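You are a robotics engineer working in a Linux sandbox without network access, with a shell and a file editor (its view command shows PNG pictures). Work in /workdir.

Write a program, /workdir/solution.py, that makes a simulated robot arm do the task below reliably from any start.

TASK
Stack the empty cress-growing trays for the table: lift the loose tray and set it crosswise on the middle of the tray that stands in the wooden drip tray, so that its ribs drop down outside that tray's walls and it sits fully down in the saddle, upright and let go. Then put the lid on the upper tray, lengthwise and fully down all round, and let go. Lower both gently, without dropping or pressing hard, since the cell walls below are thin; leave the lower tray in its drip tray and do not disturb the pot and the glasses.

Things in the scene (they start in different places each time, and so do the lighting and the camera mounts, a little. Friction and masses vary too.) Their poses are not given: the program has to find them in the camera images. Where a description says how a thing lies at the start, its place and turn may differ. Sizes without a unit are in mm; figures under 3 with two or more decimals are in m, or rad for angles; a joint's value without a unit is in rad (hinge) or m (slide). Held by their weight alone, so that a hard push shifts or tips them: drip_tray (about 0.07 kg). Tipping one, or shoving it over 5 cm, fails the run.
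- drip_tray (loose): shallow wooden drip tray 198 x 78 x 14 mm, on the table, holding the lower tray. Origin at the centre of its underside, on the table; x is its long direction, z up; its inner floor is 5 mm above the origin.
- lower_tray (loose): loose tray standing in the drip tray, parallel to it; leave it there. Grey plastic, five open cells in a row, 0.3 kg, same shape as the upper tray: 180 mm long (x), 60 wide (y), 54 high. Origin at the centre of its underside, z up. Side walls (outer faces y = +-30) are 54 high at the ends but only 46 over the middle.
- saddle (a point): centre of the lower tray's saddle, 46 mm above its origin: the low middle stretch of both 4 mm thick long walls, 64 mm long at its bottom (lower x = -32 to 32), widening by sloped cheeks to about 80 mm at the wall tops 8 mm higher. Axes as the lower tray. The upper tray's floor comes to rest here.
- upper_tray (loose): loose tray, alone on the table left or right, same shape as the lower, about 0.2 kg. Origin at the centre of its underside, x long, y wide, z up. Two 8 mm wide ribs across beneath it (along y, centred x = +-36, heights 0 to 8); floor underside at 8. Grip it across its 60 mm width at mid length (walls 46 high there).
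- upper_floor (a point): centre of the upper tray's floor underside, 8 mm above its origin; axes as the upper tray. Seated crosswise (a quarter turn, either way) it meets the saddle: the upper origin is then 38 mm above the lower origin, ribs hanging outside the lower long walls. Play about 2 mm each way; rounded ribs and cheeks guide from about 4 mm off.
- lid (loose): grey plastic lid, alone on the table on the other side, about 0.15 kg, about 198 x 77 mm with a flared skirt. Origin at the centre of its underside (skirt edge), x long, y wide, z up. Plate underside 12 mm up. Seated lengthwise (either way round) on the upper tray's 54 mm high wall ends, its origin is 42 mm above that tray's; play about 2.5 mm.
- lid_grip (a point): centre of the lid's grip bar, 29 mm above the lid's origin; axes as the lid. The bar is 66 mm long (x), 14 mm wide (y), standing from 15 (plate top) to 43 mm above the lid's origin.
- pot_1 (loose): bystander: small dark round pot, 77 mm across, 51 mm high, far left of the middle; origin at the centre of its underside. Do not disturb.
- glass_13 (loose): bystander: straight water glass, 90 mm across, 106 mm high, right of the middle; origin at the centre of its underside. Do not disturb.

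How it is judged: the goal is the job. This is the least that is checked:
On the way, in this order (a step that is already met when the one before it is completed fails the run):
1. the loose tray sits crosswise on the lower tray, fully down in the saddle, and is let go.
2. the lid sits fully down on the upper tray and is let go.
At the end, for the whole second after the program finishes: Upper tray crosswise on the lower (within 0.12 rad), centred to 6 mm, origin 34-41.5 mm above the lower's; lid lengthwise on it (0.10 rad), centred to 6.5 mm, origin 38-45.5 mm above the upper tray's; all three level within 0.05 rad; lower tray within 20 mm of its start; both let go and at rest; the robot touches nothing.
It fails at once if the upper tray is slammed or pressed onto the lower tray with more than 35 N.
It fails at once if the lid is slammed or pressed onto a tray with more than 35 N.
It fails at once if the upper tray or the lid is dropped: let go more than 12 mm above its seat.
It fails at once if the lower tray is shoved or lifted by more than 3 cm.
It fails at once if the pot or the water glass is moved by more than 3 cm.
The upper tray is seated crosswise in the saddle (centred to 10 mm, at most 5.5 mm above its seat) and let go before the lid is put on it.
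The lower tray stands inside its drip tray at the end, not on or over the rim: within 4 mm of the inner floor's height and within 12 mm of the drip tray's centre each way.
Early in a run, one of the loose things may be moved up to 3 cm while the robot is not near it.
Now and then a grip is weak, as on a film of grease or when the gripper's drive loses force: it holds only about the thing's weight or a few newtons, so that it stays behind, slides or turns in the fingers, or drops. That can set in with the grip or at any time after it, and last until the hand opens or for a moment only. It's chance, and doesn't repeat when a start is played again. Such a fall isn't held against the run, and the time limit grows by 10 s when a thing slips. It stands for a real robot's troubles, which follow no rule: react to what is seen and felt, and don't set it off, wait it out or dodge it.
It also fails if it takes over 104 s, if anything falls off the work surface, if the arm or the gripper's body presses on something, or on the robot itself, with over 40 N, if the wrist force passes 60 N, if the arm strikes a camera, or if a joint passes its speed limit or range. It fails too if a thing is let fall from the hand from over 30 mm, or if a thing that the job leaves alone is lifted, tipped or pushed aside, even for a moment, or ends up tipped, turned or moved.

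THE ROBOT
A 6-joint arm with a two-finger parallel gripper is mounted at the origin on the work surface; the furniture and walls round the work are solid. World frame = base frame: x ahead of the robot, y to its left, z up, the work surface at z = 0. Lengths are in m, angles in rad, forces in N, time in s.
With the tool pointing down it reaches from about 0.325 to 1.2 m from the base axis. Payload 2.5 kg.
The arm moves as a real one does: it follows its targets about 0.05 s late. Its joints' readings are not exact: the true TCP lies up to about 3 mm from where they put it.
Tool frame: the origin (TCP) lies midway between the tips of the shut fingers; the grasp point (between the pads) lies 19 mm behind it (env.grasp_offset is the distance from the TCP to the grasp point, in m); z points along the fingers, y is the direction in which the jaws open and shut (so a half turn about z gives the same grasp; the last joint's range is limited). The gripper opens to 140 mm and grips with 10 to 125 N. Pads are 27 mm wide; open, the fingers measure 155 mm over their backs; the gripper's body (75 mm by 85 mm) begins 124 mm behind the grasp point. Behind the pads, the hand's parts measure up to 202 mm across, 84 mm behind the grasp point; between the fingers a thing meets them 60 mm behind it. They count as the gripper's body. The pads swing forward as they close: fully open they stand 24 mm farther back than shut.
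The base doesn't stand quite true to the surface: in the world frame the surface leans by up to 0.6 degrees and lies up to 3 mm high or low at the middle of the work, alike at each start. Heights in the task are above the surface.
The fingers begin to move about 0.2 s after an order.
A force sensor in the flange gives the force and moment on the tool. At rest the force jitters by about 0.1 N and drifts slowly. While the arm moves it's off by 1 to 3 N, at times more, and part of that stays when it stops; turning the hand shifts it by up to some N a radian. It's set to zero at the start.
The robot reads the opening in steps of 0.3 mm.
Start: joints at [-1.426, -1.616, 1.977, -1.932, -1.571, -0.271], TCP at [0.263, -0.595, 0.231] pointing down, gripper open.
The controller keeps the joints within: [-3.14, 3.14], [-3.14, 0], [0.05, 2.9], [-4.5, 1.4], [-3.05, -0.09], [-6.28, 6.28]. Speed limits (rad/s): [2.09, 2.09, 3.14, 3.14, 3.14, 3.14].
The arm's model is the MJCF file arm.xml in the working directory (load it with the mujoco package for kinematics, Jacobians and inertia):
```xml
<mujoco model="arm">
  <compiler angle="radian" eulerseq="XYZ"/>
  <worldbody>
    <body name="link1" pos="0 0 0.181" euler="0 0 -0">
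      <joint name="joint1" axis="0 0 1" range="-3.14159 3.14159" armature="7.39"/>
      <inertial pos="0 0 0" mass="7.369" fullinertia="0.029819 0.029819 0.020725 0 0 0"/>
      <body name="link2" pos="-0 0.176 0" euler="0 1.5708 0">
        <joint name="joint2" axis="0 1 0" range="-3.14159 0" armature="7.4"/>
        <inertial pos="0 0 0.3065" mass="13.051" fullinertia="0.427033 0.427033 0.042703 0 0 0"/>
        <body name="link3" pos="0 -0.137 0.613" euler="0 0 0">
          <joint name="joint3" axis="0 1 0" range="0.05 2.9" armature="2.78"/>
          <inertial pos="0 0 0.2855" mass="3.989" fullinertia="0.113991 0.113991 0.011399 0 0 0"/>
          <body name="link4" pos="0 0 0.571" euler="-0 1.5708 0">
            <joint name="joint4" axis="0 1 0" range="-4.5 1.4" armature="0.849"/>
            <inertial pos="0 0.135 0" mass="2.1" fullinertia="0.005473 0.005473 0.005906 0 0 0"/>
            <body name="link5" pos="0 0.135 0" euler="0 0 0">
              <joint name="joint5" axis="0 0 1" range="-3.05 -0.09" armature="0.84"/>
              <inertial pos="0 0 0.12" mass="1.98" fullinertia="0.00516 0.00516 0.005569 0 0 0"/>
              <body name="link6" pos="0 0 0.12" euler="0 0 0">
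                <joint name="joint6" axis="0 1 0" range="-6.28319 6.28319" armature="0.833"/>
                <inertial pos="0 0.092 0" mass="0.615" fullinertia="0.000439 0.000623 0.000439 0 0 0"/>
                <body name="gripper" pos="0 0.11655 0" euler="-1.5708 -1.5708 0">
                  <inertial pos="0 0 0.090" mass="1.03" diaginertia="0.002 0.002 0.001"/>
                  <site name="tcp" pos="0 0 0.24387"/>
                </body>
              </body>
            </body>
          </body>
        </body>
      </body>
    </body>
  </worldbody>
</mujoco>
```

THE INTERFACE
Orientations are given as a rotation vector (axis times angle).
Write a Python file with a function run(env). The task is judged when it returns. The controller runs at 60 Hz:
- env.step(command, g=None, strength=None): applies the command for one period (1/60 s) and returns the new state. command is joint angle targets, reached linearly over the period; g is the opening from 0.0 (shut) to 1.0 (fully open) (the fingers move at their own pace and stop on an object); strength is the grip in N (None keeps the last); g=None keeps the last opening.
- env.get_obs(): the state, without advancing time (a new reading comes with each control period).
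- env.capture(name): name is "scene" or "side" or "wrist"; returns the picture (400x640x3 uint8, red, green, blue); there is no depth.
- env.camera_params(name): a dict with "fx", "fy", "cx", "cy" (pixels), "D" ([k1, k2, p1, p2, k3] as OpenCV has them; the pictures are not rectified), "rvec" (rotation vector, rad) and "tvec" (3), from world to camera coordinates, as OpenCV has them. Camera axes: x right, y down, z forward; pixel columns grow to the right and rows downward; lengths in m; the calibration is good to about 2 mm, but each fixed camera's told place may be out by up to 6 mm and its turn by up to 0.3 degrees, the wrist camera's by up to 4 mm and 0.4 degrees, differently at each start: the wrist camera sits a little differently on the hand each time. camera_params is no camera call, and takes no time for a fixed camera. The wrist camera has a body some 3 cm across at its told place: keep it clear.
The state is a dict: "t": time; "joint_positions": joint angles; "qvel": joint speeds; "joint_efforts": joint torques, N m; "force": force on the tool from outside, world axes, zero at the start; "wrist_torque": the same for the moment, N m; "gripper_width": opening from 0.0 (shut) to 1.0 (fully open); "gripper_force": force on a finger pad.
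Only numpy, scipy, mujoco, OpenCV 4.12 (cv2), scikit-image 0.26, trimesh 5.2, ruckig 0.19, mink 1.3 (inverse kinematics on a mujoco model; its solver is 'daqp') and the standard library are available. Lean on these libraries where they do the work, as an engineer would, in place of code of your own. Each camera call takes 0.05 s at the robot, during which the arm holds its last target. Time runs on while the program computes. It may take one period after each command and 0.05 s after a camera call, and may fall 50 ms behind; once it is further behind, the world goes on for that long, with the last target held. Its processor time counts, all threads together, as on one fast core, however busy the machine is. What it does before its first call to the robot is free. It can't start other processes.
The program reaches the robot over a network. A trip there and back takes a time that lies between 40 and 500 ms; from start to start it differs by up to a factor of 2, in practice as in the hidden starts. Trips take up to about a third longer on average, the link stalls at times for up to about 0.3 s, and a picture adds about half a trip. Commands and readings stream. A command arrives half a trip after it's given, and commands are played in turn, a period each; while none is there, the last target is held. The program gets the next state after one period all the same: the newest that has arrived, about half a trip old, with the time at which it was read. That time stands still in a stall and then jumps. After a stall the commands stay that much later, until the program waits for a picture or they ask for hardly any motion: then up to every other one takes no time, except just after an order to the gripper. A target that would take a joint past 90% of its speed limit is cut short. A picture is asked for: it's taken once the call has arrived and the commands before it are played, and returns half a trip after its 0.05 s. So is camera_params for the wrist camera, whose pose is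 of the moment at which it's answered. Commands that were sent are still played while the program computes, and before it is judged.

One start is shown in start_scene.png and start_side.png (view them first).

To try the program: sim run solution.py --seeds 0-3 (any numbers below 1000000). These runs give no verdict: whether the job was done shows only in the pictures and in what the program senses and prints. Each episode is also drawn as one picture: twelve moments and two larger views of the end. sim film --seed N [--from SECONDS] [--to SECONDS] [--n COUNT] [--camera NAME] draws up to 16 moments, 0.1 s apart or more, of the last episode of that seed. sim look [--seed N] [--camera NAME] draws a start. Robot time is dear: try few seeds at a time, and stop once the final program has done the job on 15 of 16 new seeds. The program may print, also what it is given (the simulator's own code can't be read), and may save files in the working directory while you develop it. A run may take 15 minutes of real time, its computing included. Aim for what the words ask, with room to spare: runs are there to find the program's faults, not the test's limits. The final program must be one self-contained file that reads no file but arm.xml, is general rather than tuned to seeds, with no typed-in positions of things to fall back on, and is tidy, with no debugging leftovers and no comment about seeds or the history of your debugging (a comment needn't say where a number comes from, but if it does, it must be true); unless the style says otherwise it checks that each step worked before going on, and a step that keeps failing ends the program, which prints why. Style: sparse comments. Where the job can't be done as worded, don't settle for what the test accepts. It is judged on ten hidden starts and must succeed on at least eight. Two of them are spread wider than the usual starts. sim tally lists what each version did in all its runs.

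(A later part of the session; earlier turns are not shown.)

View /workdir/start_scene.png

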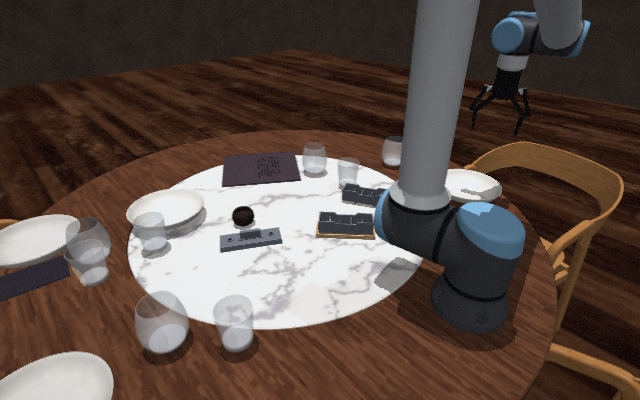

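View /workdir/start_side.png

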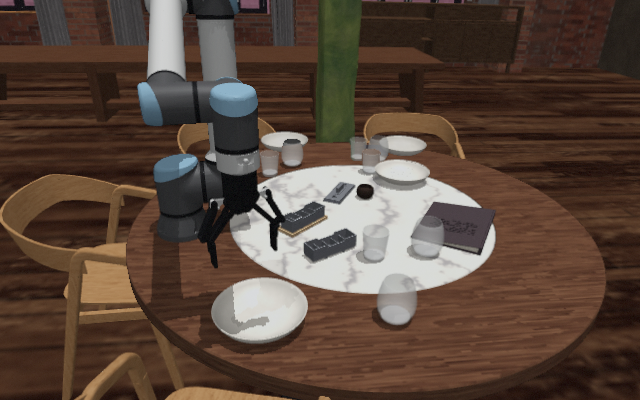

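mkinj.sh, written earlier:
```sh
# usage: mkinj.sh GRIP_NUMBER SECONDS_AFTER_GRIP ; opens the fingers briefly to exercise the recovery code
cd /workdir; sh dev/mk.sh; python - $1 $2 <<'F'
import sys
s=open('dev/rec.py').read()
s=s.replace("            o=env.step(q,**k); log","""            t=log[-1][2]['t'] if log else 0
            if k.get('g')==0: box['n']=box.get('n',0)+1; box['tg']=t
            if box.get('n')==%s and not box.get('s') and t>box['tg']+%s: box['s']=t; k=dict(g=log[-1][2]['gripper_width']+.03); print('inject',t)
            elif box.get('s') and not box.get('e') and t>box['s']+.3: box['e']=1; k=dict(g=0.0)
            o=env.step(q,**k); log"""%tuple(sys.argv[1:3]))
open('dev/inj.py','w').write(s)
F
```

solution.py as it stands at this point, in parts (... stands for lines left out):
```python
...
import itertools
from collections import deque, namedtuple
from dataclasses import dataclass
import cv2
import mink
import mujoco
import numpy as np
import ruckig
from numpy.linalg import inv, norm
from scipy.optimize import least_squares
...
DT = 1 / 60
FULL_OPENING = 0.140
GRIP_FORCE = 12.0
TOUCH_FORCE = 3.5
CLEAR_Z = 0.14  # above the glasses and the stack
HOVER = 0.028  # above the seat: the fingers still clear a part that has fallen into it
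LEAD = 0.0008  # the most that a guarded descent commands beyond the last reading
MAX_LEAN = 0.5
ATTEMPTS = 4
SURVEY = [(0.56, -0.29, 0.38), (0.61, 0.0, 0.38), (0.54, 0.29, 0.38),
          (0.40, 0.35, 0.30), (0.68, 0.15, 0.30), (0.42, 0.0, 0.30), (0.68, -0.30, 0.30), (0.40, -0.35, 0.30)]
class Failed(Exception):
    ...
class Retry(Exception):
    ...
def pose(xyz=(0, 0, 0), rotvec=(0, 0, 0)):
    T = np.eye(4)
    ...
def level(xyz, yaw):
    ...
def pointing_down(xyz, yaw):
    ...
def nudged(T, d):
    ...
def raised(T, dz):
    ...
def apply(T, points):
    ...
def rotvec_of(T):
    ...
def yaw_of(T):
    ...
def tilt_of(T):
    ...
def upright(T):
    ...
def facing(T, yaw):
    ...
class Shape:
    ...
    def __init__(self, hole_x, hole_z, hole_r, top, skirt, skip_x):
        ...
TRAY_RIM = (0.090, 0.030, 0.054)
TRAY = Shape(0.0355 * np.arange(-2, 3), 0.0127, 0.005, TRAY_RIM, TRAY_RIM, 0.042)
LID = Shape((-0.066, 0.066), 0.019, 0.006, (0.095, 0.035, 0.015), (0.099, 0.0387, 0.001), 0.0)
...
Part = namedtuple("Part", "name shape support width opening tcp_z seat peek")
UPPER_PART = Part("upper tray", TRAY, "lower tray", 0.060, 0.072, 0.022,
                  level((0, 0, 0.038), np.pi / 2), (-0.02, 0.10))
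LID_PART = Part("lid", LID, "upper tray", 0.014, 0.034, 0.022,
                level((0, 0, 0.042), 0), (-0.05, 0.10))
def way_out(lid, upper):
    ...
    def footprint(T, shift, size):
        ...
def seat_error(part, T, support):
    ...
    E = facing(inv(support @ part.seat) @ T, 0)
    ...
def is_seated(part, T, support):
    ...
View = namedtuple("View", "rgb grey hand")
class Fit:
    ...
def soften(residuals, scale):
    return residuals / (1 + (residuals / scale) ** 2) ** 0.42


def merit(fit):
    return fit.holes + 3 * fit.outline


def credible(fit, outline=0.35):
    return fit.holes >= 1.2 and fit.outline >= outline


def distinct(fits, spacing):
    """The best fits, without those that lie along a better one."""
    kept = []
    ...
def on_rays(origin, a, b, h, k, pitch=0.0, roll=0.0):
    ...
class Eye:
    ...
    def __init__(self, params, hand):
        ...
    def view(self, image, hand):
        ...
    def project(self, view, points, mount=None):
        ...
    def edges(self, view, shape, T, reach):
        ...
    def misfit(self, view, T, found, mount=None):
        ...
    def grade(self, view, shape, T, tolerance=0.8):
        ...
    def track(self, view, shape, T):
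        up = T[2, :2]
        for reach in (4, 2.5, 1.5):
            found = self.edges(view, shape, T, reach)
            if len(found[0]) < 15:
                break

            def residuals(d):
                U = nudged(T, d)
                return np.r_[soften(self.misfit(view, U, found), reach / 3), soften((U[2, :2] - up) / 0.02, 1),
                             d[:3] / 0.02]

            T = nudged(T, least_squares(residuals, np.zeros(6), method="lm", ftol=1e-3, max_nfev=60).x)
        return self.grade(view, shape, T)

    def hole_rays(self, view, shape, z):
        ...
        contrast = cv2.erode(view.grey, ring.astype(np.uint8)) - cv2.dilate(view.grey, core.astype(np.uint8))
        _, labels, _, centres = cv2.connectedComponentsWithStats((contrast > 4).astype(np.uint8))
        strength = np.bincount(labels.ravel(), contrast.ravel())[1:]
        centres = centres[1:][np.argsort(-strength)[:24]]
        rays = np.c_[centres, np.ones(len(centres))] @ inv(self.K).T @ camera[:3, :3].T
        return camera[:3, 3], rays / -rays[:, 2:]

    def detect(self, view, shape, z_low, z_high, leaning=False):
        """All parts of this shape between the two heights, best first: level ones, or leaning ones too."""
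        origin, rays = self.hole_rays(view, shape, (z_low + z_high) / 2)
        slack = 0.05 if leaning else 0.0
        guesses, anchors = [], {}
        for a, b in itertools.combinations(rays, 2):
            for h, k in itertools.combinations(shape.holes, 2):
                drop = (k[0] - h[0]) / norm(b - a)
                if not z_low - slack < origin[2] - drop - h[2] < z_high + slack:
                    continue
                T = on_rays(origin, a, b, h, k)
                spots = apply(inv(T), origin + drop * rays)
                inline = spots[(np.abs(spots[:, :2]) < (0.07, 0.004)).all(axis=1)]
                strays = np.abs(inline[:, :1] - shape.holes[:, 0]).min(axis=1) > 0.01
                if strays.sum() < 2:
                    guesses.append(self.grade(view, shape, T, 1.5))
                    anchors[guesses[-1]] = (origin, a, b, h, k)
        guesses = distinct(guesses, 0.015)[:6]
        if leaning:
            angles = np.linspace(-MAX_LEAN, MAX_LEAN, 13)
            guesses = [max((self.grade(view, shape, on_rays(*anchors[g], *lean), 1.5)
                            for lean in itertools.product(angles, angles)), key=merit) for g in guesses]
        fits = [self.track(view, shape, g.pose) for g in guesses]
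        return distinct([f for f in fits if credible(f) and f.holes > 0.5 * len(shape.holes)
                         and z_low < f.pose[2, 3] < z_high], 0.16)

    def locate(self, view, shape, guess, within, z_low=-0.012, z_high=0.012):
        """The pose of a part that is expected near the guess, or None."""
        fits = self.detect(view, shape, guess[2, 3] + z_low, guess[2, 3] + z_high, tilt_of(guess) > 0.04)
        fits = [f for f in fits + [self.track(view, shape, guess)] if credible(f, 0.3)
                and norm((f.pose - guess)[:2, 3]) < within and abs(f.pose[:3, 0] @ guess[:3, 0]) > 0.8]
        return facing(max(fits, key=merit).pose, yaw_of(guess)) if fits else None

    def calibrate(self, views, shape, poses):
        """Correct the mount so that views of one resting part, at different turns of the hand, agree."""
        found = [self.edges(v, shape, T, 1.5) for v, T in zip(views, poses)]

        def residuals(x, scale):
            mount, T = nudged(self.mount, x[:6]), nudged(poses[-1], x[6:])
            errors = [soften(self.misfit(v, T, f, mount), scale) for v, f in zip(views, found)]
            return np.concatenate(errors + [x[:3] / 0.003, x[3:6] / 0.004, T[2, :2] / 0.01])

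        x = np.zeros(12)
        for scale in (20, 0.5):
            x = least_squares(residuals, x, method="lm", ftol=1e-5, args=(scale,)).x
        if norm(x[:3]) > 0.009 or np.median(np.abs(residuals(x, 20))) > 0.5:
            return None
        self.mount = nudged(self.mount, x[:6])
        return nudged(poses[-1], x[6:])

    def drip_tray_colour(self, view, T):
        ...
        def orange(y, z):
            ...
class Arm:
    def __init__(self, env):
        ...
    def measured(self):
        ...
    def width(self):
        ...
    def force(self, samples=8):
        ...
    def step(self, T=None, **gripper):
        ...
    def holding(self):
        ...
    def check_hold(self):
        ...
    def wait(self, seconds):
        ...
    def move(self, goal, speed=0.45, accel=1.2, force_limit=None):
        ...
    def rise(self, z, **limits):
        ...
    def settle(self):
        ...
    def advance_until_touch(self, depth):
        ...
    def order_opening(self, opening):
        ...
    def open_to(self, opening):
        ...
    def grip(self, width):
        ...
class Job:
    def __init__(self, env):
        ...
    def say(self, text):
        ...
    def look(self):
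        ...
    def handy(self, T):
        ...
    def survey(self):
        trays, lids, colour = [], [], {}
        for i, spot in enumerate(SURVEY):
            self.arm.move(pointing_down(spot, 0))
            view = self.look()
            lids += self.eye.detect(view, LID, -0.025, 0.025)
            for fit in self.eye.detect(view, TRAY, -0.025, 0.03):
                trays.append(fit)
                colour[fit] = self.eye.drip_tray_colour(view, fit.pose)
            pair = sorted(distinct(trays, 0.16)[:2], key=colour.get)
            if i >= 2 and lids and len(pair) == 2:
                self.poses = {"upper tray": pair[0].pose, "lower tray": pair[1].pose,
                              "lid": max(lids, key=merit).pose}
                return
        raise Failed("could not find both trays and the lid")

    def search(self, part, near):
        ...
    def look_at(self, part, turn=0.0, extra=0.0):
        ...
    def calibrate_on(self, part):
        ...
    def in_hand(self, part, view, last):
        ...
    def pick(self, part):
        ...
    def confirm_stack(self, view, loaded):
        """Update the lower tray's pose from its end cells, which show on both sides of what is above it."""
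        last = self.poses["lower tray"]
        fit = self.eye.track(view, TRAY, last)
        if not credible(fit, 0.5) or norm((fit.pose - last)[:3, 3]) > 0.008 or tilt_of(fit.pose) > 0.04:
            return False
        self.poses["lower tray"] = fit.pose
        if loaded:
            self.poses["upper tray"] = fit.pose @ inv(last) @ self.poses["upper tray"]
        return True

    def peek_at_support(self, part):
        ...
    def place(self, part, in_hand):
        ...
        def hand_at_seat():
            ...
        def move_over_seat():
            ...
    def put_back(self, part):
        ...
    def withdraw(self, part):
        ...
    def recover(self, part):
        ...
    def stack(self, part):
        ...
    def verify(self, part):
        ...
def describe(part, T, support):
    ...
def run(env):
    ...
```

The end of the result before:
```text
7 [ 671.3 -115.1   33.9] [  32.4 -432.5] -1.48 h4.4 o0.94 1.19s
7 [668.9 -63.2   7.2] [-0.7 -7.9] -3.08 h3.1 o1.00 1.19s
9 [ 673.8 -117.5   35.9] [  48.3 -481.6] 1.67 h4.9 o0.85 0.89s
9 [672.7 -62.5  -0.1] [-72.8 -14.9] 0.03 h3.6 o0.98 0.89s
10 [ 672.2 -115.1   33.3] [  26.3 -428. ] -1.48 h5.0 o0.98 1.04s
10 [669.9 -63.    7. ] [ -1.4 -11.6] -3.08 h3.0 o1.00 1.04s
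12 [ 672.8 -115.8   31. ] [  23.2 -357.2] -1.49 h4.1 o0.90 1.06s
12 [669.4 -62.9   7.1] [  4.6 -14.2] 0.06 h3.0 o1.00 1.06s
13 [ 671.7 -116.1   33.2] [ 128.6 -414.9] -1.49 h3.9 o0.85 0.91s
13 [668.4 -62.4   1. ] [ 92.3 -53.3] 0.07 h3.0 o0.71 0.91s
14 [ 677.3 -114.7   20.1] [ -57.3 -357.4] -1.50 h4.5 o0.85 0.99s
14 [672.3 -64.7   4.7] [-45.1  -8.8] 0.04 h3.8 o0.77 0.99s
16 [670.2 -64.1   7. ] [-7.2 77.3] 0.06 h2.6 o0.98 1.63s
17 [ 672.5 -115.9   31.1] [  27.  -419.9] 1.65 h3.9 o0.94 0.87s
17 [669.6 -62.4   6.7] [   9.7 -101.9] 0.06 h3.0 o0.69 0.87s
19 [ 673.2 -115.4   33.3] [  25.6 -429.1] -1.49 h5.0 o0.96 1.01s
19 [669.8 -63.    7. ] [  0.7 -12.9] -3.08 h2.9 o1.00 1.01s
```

```bash
cd /workdir; python - <<'E'
s=open('solution.py').read()
s=s.replace("return fit.holes + 3 * fit.outline","return fit.holes + 3 * fit.outline - 1.5 * tilt_of(fit.pose)")
s=s.replace('''            guesses = [max((self.grade(view, shape, on_rays(*anchors[g], *lean), 1.5)
                            for lean''','''            guesses += [max((self.grade(view, shape, on_rays(*anchors[g], *lean), 1.5)
                             for lean''')
open('solution.py','w').write(s)
E
sh dev/mkinj.sh 1 4.2; sim run dev/inj.py --seeds 201;  sh dev/mkinj.sh 1 5.3; sim run dev/inj.py --seeds 202; sh dev/mkinj.sh 2 5.0; sim run dev/inj.py --seeds 203; sh dev/mkinj.sh 2 3.6; sim run dev/inj.py --seeds 204;  sh dev/mkinj.sh 1 3.2; sim run dev/inj.py --seeds 205
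```

```text
seed 201: ran (84.57 s, 3.66 s of it while the program computed)
  peaks (forces smoothed over 0.04 s; joint_speed as a share of its limit): {'wrist_N': 8.69, 'joint_speed': 0.5}
  printed:
    inject 16.6583
     17.6 s  upper tray: it slipped out of the fingers
     57.1 s  upper tray touched down: 0.1 mm aside, +0.3 mm high, turn 0.000, tilt 0.003
     59.6 s  upper tray let go, seated: 0.2 mm aside, +0.1 mm high, turn 0.002, tilt 0.011
     80.3 s  lid touched down: 0.4 mm aside, -0.3 mm high, turn 0.001, tilt 0.005
     83.1 s  lid let go, seated: 0.3 mm aside, -0.2 mm high, turn 0.001, tilt 0.013
     83.1 s  done
    data/run_2202950.pkl
seed 201 drawn, picture: /workdir/pics/film_14_201.png
1 run
seed 202: ran (43.49 s, 6.02 s of it while the program computed)
  peaks (forces smoothed over 0.04 s; joint_speed as a share of its limit): {'wrist_N': 5.25, 'joint_speed': 0.57}
  printed:
    inject 17.975
     18.9 s  upper tray: it slipped out of the fingers
     41.6 s  stopped: the upper tray is not to be seen upright anywhere
    data/run_2204940.pkl
seed 202 drawn, picture: /workdir/pics/film_15_202.png
1 run
seed 203: ran (46.68 s, 1.82 s of it while the program computed)
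  peaks (forces smoothed over 0.04 s; joint_speed as a share of its limit): {'wrist_N': 9.07, 'joint_speed': 0.47}
  printed:
     27.1 s  upper tray touched down: 0.3 mm aside, +0.3 mm high, turn 0.000, tilt 0.002
     29.7 s  upper tray let go, seated: 0.2 mm aside, -0.1 mm high, turn 0.000, tilt 0.008
    inject 39.4083
     40.2 s  lid: it slipped out of the fingers
     45.1 s  lid let go, seated: 1.2 mm aside, -0.6 mm high, turn 0.001, tilt 0.003
     45.1 s  done
    data/run_2206707.pkl
seed 203 drawn, picture: /workdir/pics/film_16_203.png
1 run
seed 204: ran (68.13 s, 2.67 s of it while the program computed)
  peaks (forces smoothed over 0.04 s; joint_speed as a share of its limit): {'wrist_N': 10.55, 'joint_speed': 0.49}
  printed:
     30.2 s  upper tray touched down: 0.3 mm aside, +0.4 mm high, turn 0.000, tilt 0.001
     32.8 s  upper tray let go, seated: 0.3 mm aside, +0.3 mm high, turn 0.001, tilt 0.008
    inject 41.2917
     42.5 s  lid: it slipped out of the fingers
     63.9 s  lid touched down: 0.2 mm aside, -0.5 mm high, turn 0.001, tilt 0.000
     66.6 s  lid let go, seated: 0.1 mm aside, -0.3 mm high, turn 0.000, tilt 0.010
     66.6 s  done
    data/run_2209152.pkl
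seed 204 drawn, picture: /workdir/pics/film_17_204.png
1 run
seed 205: ran (42.08 s, 6.38 s of it while the program computed)
  peaks (forces smoothed over 0.04 s; joint_speed as a share of its limit): {'wrist_N': 9.92, 'joint_speed': 0.51}
  printed:
    inject 15.8
     17.2 s  upper tray: it slipped out of the fingers
     40.1 s  stopped: the upper tray is not to be seen upright anywhere
    data/run_2210865.pkl
seed 205 drawn, picture: /workdir/pics/film_18_205.png
1 run
```

```bash
cd /workdir; python - <<'E'
import pickle,cv2,numpy as np
rows=[]
for n in ('2204940','2210865','2202950'):
    r=pickle.load(open('data/run_%s.pkl'%n,'rb')); c=[x for x in r['caps'] if x[2]>18.5][:3]; print([round(x[2],1) for x in r['caps']])
    rows.append(np.hstack([x[0][...,::-1] for x in c]))
cv2.imwrite('pics/b.png',np.vstack(rows))
E
```

View /workdir/pics/b.png

```text
[1.9, 3.6, 5.4, 7.7, 9.8, 14.0, 17.1, 18.6, 21.2, 23.8, 26.0, 28.2, 30.4, 32.3, 34.6, 36.7, 39.2, 41.4]
[1.8, 3.9, 5.7, 7.5, 9.6, 13.9, 19.4, 21.9, 24.3, 26.4, 28.6, 30.5, 33.1, 35.3, 37.7, 39.9]
[1.8, 3.7, 5.6, 7.4, 9.5, 13.8, 17.3, 20.0, 22.8, 24.9, 27.4, 39.5, 42.4, 44.0, 45.5, 47.9, 56.8, 59.4, 61.2, 65.8, 69.5, 70.9, 80.0, 82.8]
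```

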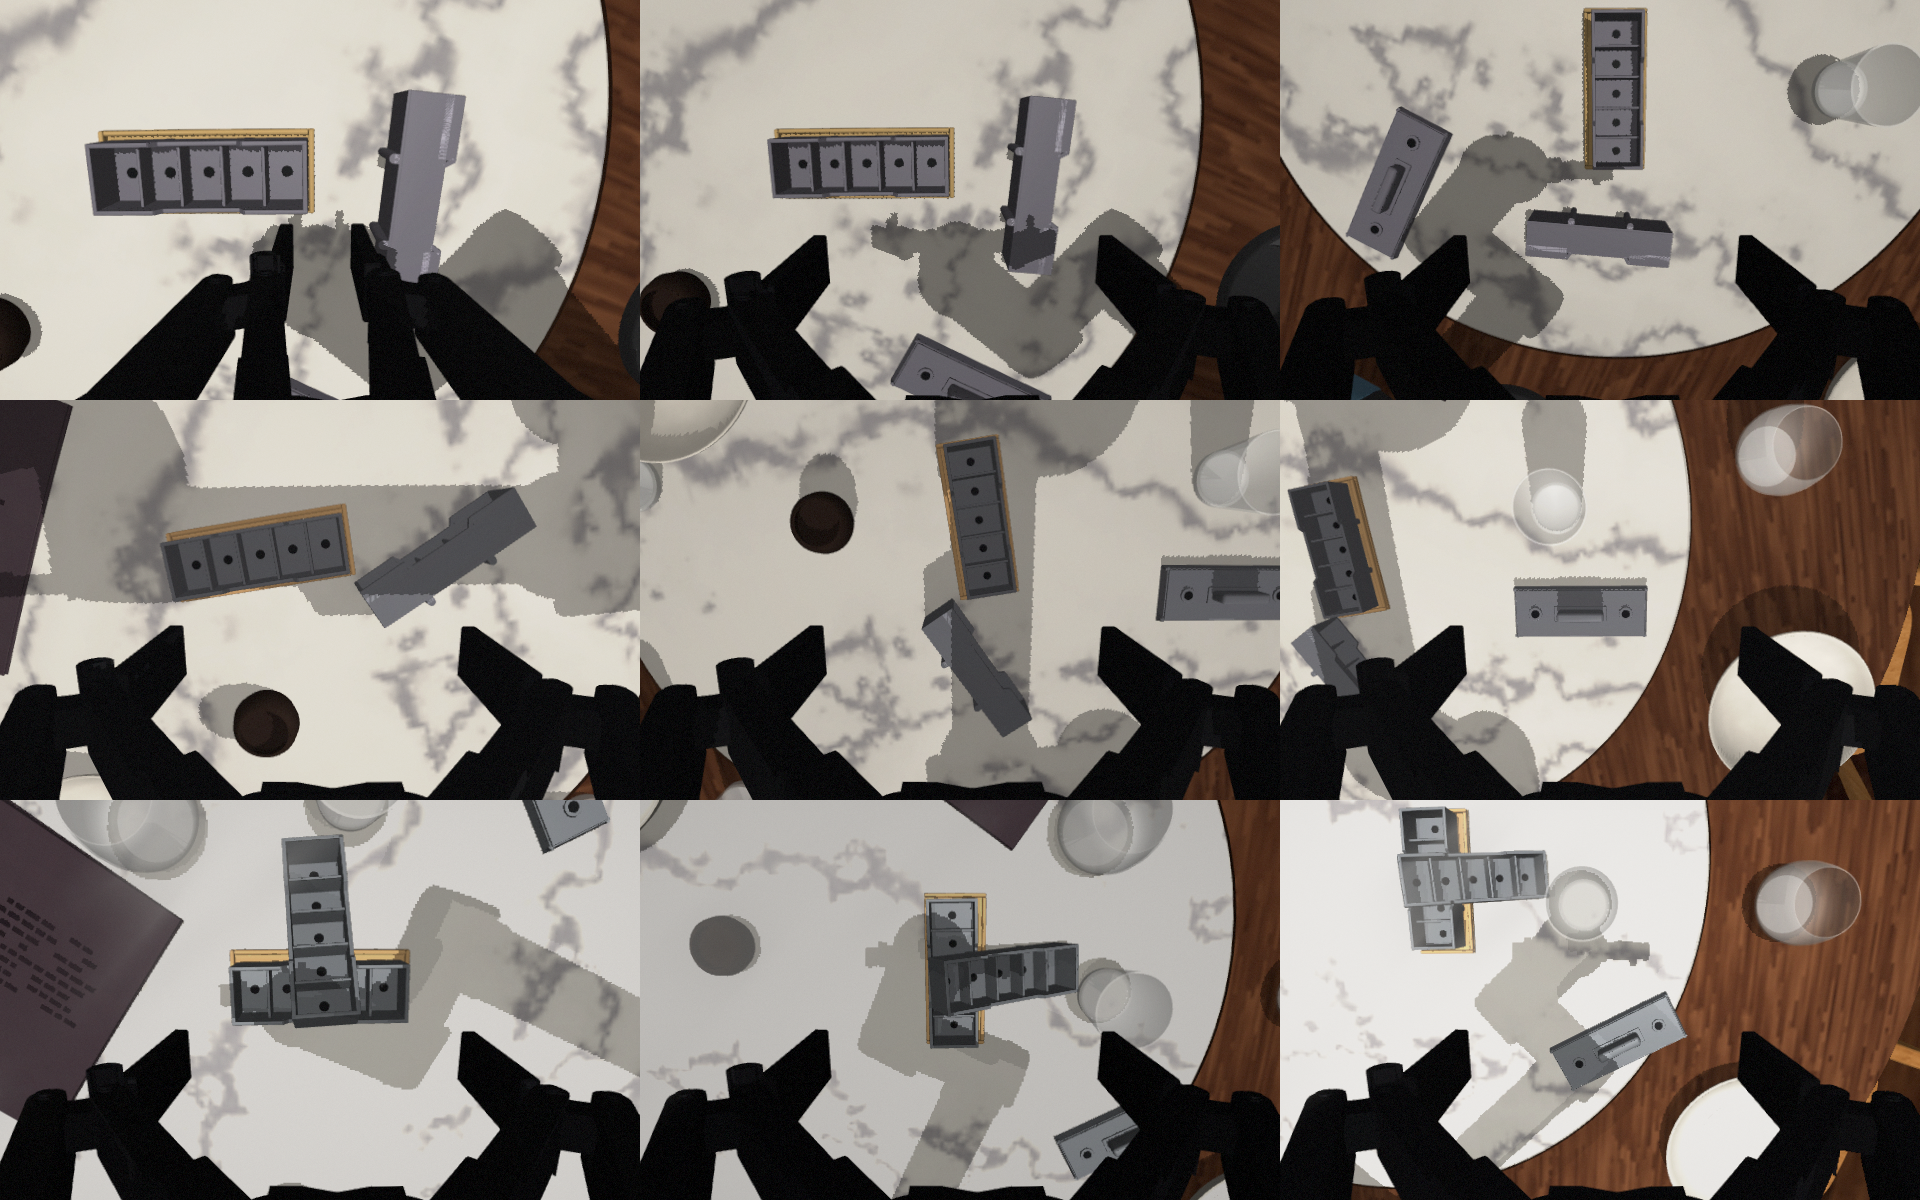

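```bash
cd /workdir; for n in 2204940 2209152 2206707 2194164; do python - $n <<'E'
from solution import *
import pickle,sys
np.set_printoptions(precision=1,suppress=True)
r=pickle.load(open('data/run_%s.pkl'%sys.argv[1],'rb')); print(sys.argv[1],[round(x[2],1) for x in r['caps']])
last={}
for k,l,f,m in r['notes']:
    if not l and 0.003<f[0][2,3]<.014 and abs(f[0][1,3])<.15 and (k<3 and f[1]>4 or k>5): last[k]=f
for k,f in last.items(): print('  ',k,f[0][:3,3]*1e3,f[0][:2,2]*1e3,'%.3f h%.1f o%.2f'%(yaw_of(f[0]),f[1],f[2]))
E
done
```

```text
2204940 [1.9, 3.6, 5.4, 7.7, 9.8, 14.0, 17.1, 18.6, 21.2, 23.8, 26.0, 28.2, 30.4, 32.3, 34.6, 36.7, 39.2, 41.4]
   0 [550.2  37.1   5.5] [-6.4 -0.8] 0.365 h4.6 o1.00
   1 [548.1  37.1   5.8] [28.8 20.7] -2.771 h5.0 o0.90
   2 [512.7  23.1   4.1] [ 0.2 -7.2] 0.369 h4.1 o0.42
   8 [513.5  20.2   6.8] [ 0.4 12.6] 0.375 h4.0 o0.38
   9 [610.5  59.2  12.8] [ 92.8 -10.5] 0.368 h3.0 o0.44
   10 [484.    7.8   5. ] [-75.2 -34.1] 0.340 h3.2 o0.46
   11 [448.2  -5.   11.8] [56.2 36.5] -2.770 h2.3 o0.50
   12 [544.9  32.    3.7] [ 2.  -2.7] 0.376 h3.1 o0.50
   13 [512.3  22.6  10.3] [-72.7 -30.7] -2.715 h2.6 o0.29
   14 [578.8  47.2   5.5] [-0.1  6.9] -2.766 h3.4 o0.44
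   15 [580.8  46.3   3.6] [-33.  -13.3] 0.379 h3.3 o0.42
   16 [514.4  23.8   3.1] [ 33.4 -70.6] -2.770 h2.6 o0.29
2209152 [1.8, 3.7, 5.4, 7.2, 9.9, 14.2, 17.2, 18.7, 20.2, 22.0, 30.0, 32.5, 34.7, 39.0, 44.8, 46.7, 51.5, 54.7, 55.9, 63.6, 66.4]
   0 [590.1  64.    5.6] [-1.6  3.2] -0.239 h4.4 o0.81
   1 [554.4  72.1   6.2] [ 11.4 -14.3] 2.904 h4.1 o0.56
   2 [554.4  71.5   6.5] [-109.   21.] -0.194 h4.3 o0.29
   7 [590.6  62.2   4.3] [ 6.5 -6. ] 2.905 h3.9 o0.65
   9 [591.3  62.1   6. ] [-8.4 -0.6] 2.906 h2.4 o0.79
   11 [590.9  62.1   5.8] [-7.1 -2.1] 2.906 h2.9 o1.00
   17 [591.1  61.9   5.7] [-7.9 -1.8] 2.905 h2.0 o0.88
   18 [591.1  62.    5.9] [-8.2  0.3] 2.905 h1.9 o0.92
   20 [590.9  61.9   5.7] [-7.4 -1.7] 2.904 h2.2 o1.00
2206707 [1.8, 3.5, 5.5, 7.1, 9.1, 13.4, 16.7, 18.8, 26.8, 29.4, 31.3, 35.6, 39.2, 42.9, 44.8]
   6 [532.8  90.    3.4] [-3.7 -6.6] 0.230 h2.0 o0.77
   7 [532.9  90.    3.4] [ 4.4 -7.3] 0.229 h2.6 o0.71
   9 [532.5  90.    3.4] [ 2.4 -4.5] 0.229 h3.0 o1.00
   12 [532.7  90.    3.7] [ 3.2 -6.2] 0.229 h2.0 o0.90
   14 [532.3  89.7   3.8] [ 2.1 -5.6] 0.227 h2.0 o0.94
2194164 [1.9, 3.7, 5.6, 7.8, 10.0, 14.4, 17.3, 18.9, 20.5, 22.4, 27.9, 30.6, 32.1, 36.4, 39.5, 40.8, 47.2, 50.0]
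   0 [515.6  -6.2   9.4] [3.5 3.6] -2.868 h5.0 o0.90
   1 [478.8 -15.4   9. ] [ 2.3 -3.9] -2.873 h4.1 o0.40
   2 [475.5 -17.2   5.4] [ 7.3 -2.4] -2.878 h4.1 o0.42
   7 [513.3  -8.8   8.6] [-5.5  2.4] -2.872 h4.0 o0.60
   9 [512.8  -8.1   8.4] [-4.5  6.9] -2.872 h2.5 o0.75
   11 [512.7  -8.    8.4] [-3.8  4.9] -2.872 h2.7 o1.00
   14 [513.   -8.    8.6] [-3.9  4.3] -2.872 h2.1 o0.90
   15 [512.9  -8.    8.6] [-4.9  5.3] -2.872 h2.0 o0.96
   17 [512.8  -7.9   8.5] [-2.8  6.2] -2.871 h2.0 o1.00
```

```bash
cd /workdir; python - <<'E'
from solution import *
import pickle,sys
np.set_printoptions(precision=1,suppress=True)
ims=[]
for n in '2204940 2209152 2194164'.split():
    r=pickle.load(open('data/run_%s.pkl'%n,'rb'))
    k,l,f,m=[x for x in r['notes'] if x[0]==6][-1]; print(f[0][:3,3]*1e3,f[0][:2,2]*1e3,f[1:])
    eye=Eye(r['cam'],r['hand']); eye.mount=m; v=eye.view(*r['caps'][6][:2]); b=cv2.resize(v.rgb[...,::-1].clip(0,255).astype('uint8'),None,fx=2,fy=2)
    for p in eye.project(v,apply(f[0],TRAY.top)): cv2.circle(b,tuple((2*p).round().astype(int)),1,(0,0,255),-1)
    ims.append(b[100:600,350:950])
cv2.imwrite('pics/b.png',np.hstack(ims))
E
```

View /workdir/pics/b.png

```text
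[549.8  37.6  -1.2] [ -6.1 -10.7] (np.float64(1.1875), np.float64(0.7708333333333334))
[589.8  61.1  -0.1] [-20.5  11.7] (np.float64(1.0625), np.float64(0.6666666666666666))
[511.2  -6.9   2.2] [-14.1  -6.7] (np.float64(1.1875), np.float64(0.7083333333333334))
```

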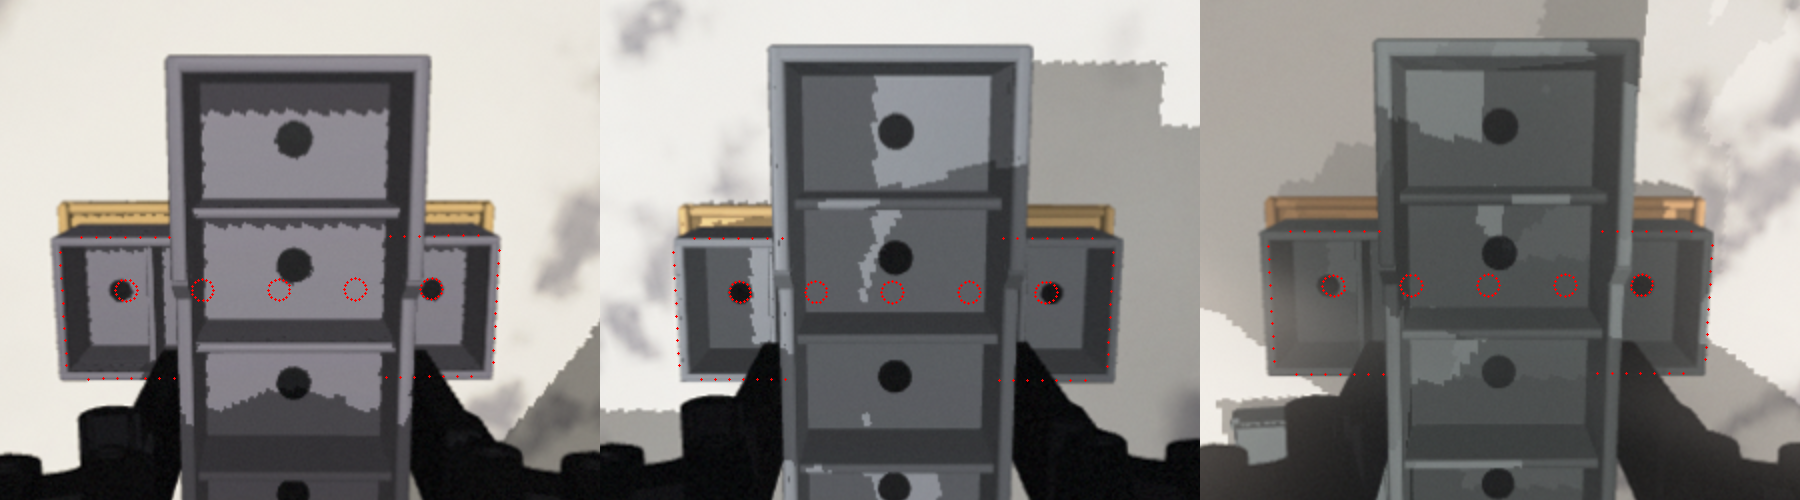

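```bash
cd /workdir; python - <<'E'
s=open('solution.py').read()
s=s.replace('''        up = T[2, :2]
        for reach in (4, 2.5, 1.5):
            found = self.edges(view, shape, T, reach)
''','''        """Refine a pose, on the holes first: the outline has the walls' inner edges close by."""
        up = T[2, :2]
        for reach, holes_only in ((4, True), (2.5, False), (1.5, False)):
            found = self.edges(view, shape, T, reach)
            if holes_only:
                found = [column[found[3]] for column in found]
''')
s=s.replace('''        return distinct([f for f in fits if credible(f) and f.holes > 0.5 * len(shape.holes)
                         and z_low < f.pose[2, 3] < z_high], 0.16)
''','''        return distinct([f for f in fits if credible(f, holes or 0.55 * len(shape.holes))
                         and z_low < f.pose[2, 3] < z_high], 0.16)
''').replace("z_high, leaning=False):","z_high, leaning=False, holes=None):")
s=s.replace('''def credible(fit, outline=0.35):
    return fit.holes >= 1.2 and fit.outline >= outline''','''def credible(fit, holes):
    return fit.holes >= holes and fit.outline >= 0.35''')
a=s.index("    def locate("); b=s.index("    def calibrate(")
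s=s[:a]+'''    def locate(self, view, shape, guess, within, z_low=-0.012, z_high=0.012, holes=None):
        """The pose of a part that is expected near the guess, or None."""
        holes = holes or 0.5 * len(shape.holes)
        fits = self.detect(view, shape, guess[2, 3] + z_low, guess[2, 3] + z_high, tilt_of(guess) > 0.04, holes)
        fits = [f for f in fits + [self.track(view, shape, guess)] if credible(f, holes)
                and norm((f.pose - guess)[:2, 3]) < within and abs(f.pose[:3, 0] @ guess[:3, 0]) > 0.8]
        return facing(max(fits, key=merit).pose, yaw_of(guess)) if fits else None

'''+s[b:]
s=s.replace('''        fit = self.eye.track(view, TRAY, last)
        if not credible(fit, 0.5) or norm((fit.pose - last)[:3, 3]) > 0.008 or tilt_of(fit.pose) > 0.04:
            return False
        self.poses["lower tray"] = fit.pose
        if loaded:
            self.poses["upper tray"] = fit.pose @ inv(last) @ self.poses["upper tray"]
''','''        T = self.eye.locate(view, TRAY, last, 0.015, holes=1.6)
        if T is None or tilt_of(T) > 0.04:
            return False
        self.poses["lower tray"] = T
        if loaded:
            self.poses["upper tray"] = T @ inv(last) @ self.poses["upper tray"]
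''')
s=s.replace('''                self.poses = {"upper tray": pair[0].pose, "lower tray": pair[1].pose,
                              "lid": max(lids, key=merit).pose}''','''                found = {"upper tray": pair[0], "lower tray": pair[1], "lid": max(lids, key=merit)}
                self.poses = {name: level(f.pose[:3, 3], yaw_of(f.pose)) for name, f in found.items()}''')
open('solution.py','w').write(s)
s=open('dev/show.py').read().replace("credible(f)","credible(f,1.2)"); open('dev/show.py','w').write(s)
E
cat > dev/replay.py <<'E'
import sys; sys.path.insert(0,'.')
from solution import *
import pickle,glob
rng=np.random.default_rng(0); E={}
for n in sorted(glob.glob('data/run*')):
    r=pickle.load(open(n,'rb')); eye=Eye(r['cam'],r['hand'])
    for i,(im,h,t,m) in enumerate(r['caps']):
        if i<3: continue
        v=eye.view(im,h); eye.mount=m
        for lid in (0,1):
            fs=[Fit(*f) for k,l,f,_ in r['notes'] if k==i and l==lid]
            for f in distinct([f for f in fs if f.holes>1.8 and f.outline>.5 and tilt_of(f.pose)<.03],.16):
                L=(inv(h)@f.pose)[:3,3]
                if norm(L[:2])>.01: continue
                kind=('lid' if lid else 'tray')+(' held' if L[2]<.03 else ' covered' if f.holes<3.3 and not lid else ' free')
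                g=level(f.pose[:3,3]+rng.uniform(-.004,.004,3),yaw_of(f.pose)+rng.normal()*.01)
                T=eye.locate(v,LID if lid else TRAY,g,.02,holes=1.6 if 'cov' in kind else None)
                e=[np.nan]*3 if T is None else [norm((T-f.pose)[:2,3])*1e3,abs((T-f.pose)[2,3])*1e3,tilt_of(inv(T)@f.pose)*1e3]
                if not e[0]<1 or e[1]>1.5 or e[2]>20: print(n,i,kind,np.round(e,1))
                E.setdefault(kind,[]).append(e)
for k,e in E.items(): print(k,len(e),np.nanmedian(e,0).round(2),np.nanmax(e,0).round(2))
E
python dev/replay.py
```

```text
data/run_2197443.pkl 22 tray covered [ 1.   1.1 75.7]
data/run_2209152.pkl 9 tray covered [nan nan nan]
tray free 45 [0.01 0.02 0.39] [0.1  0.51 6.31]
tray held 55 [0.01 0.02 0.32] [0.05 0.16 1.68]
tray covered 47 [0.02 0.01 0.53] [ 1.02  1.12 75.68]
lid held 38 [0.01 0.02 0.58] [0.06 0.09 3.49]
lid free 23 [0.   0.02 0.31] [0.01 0.08 0.72]
```

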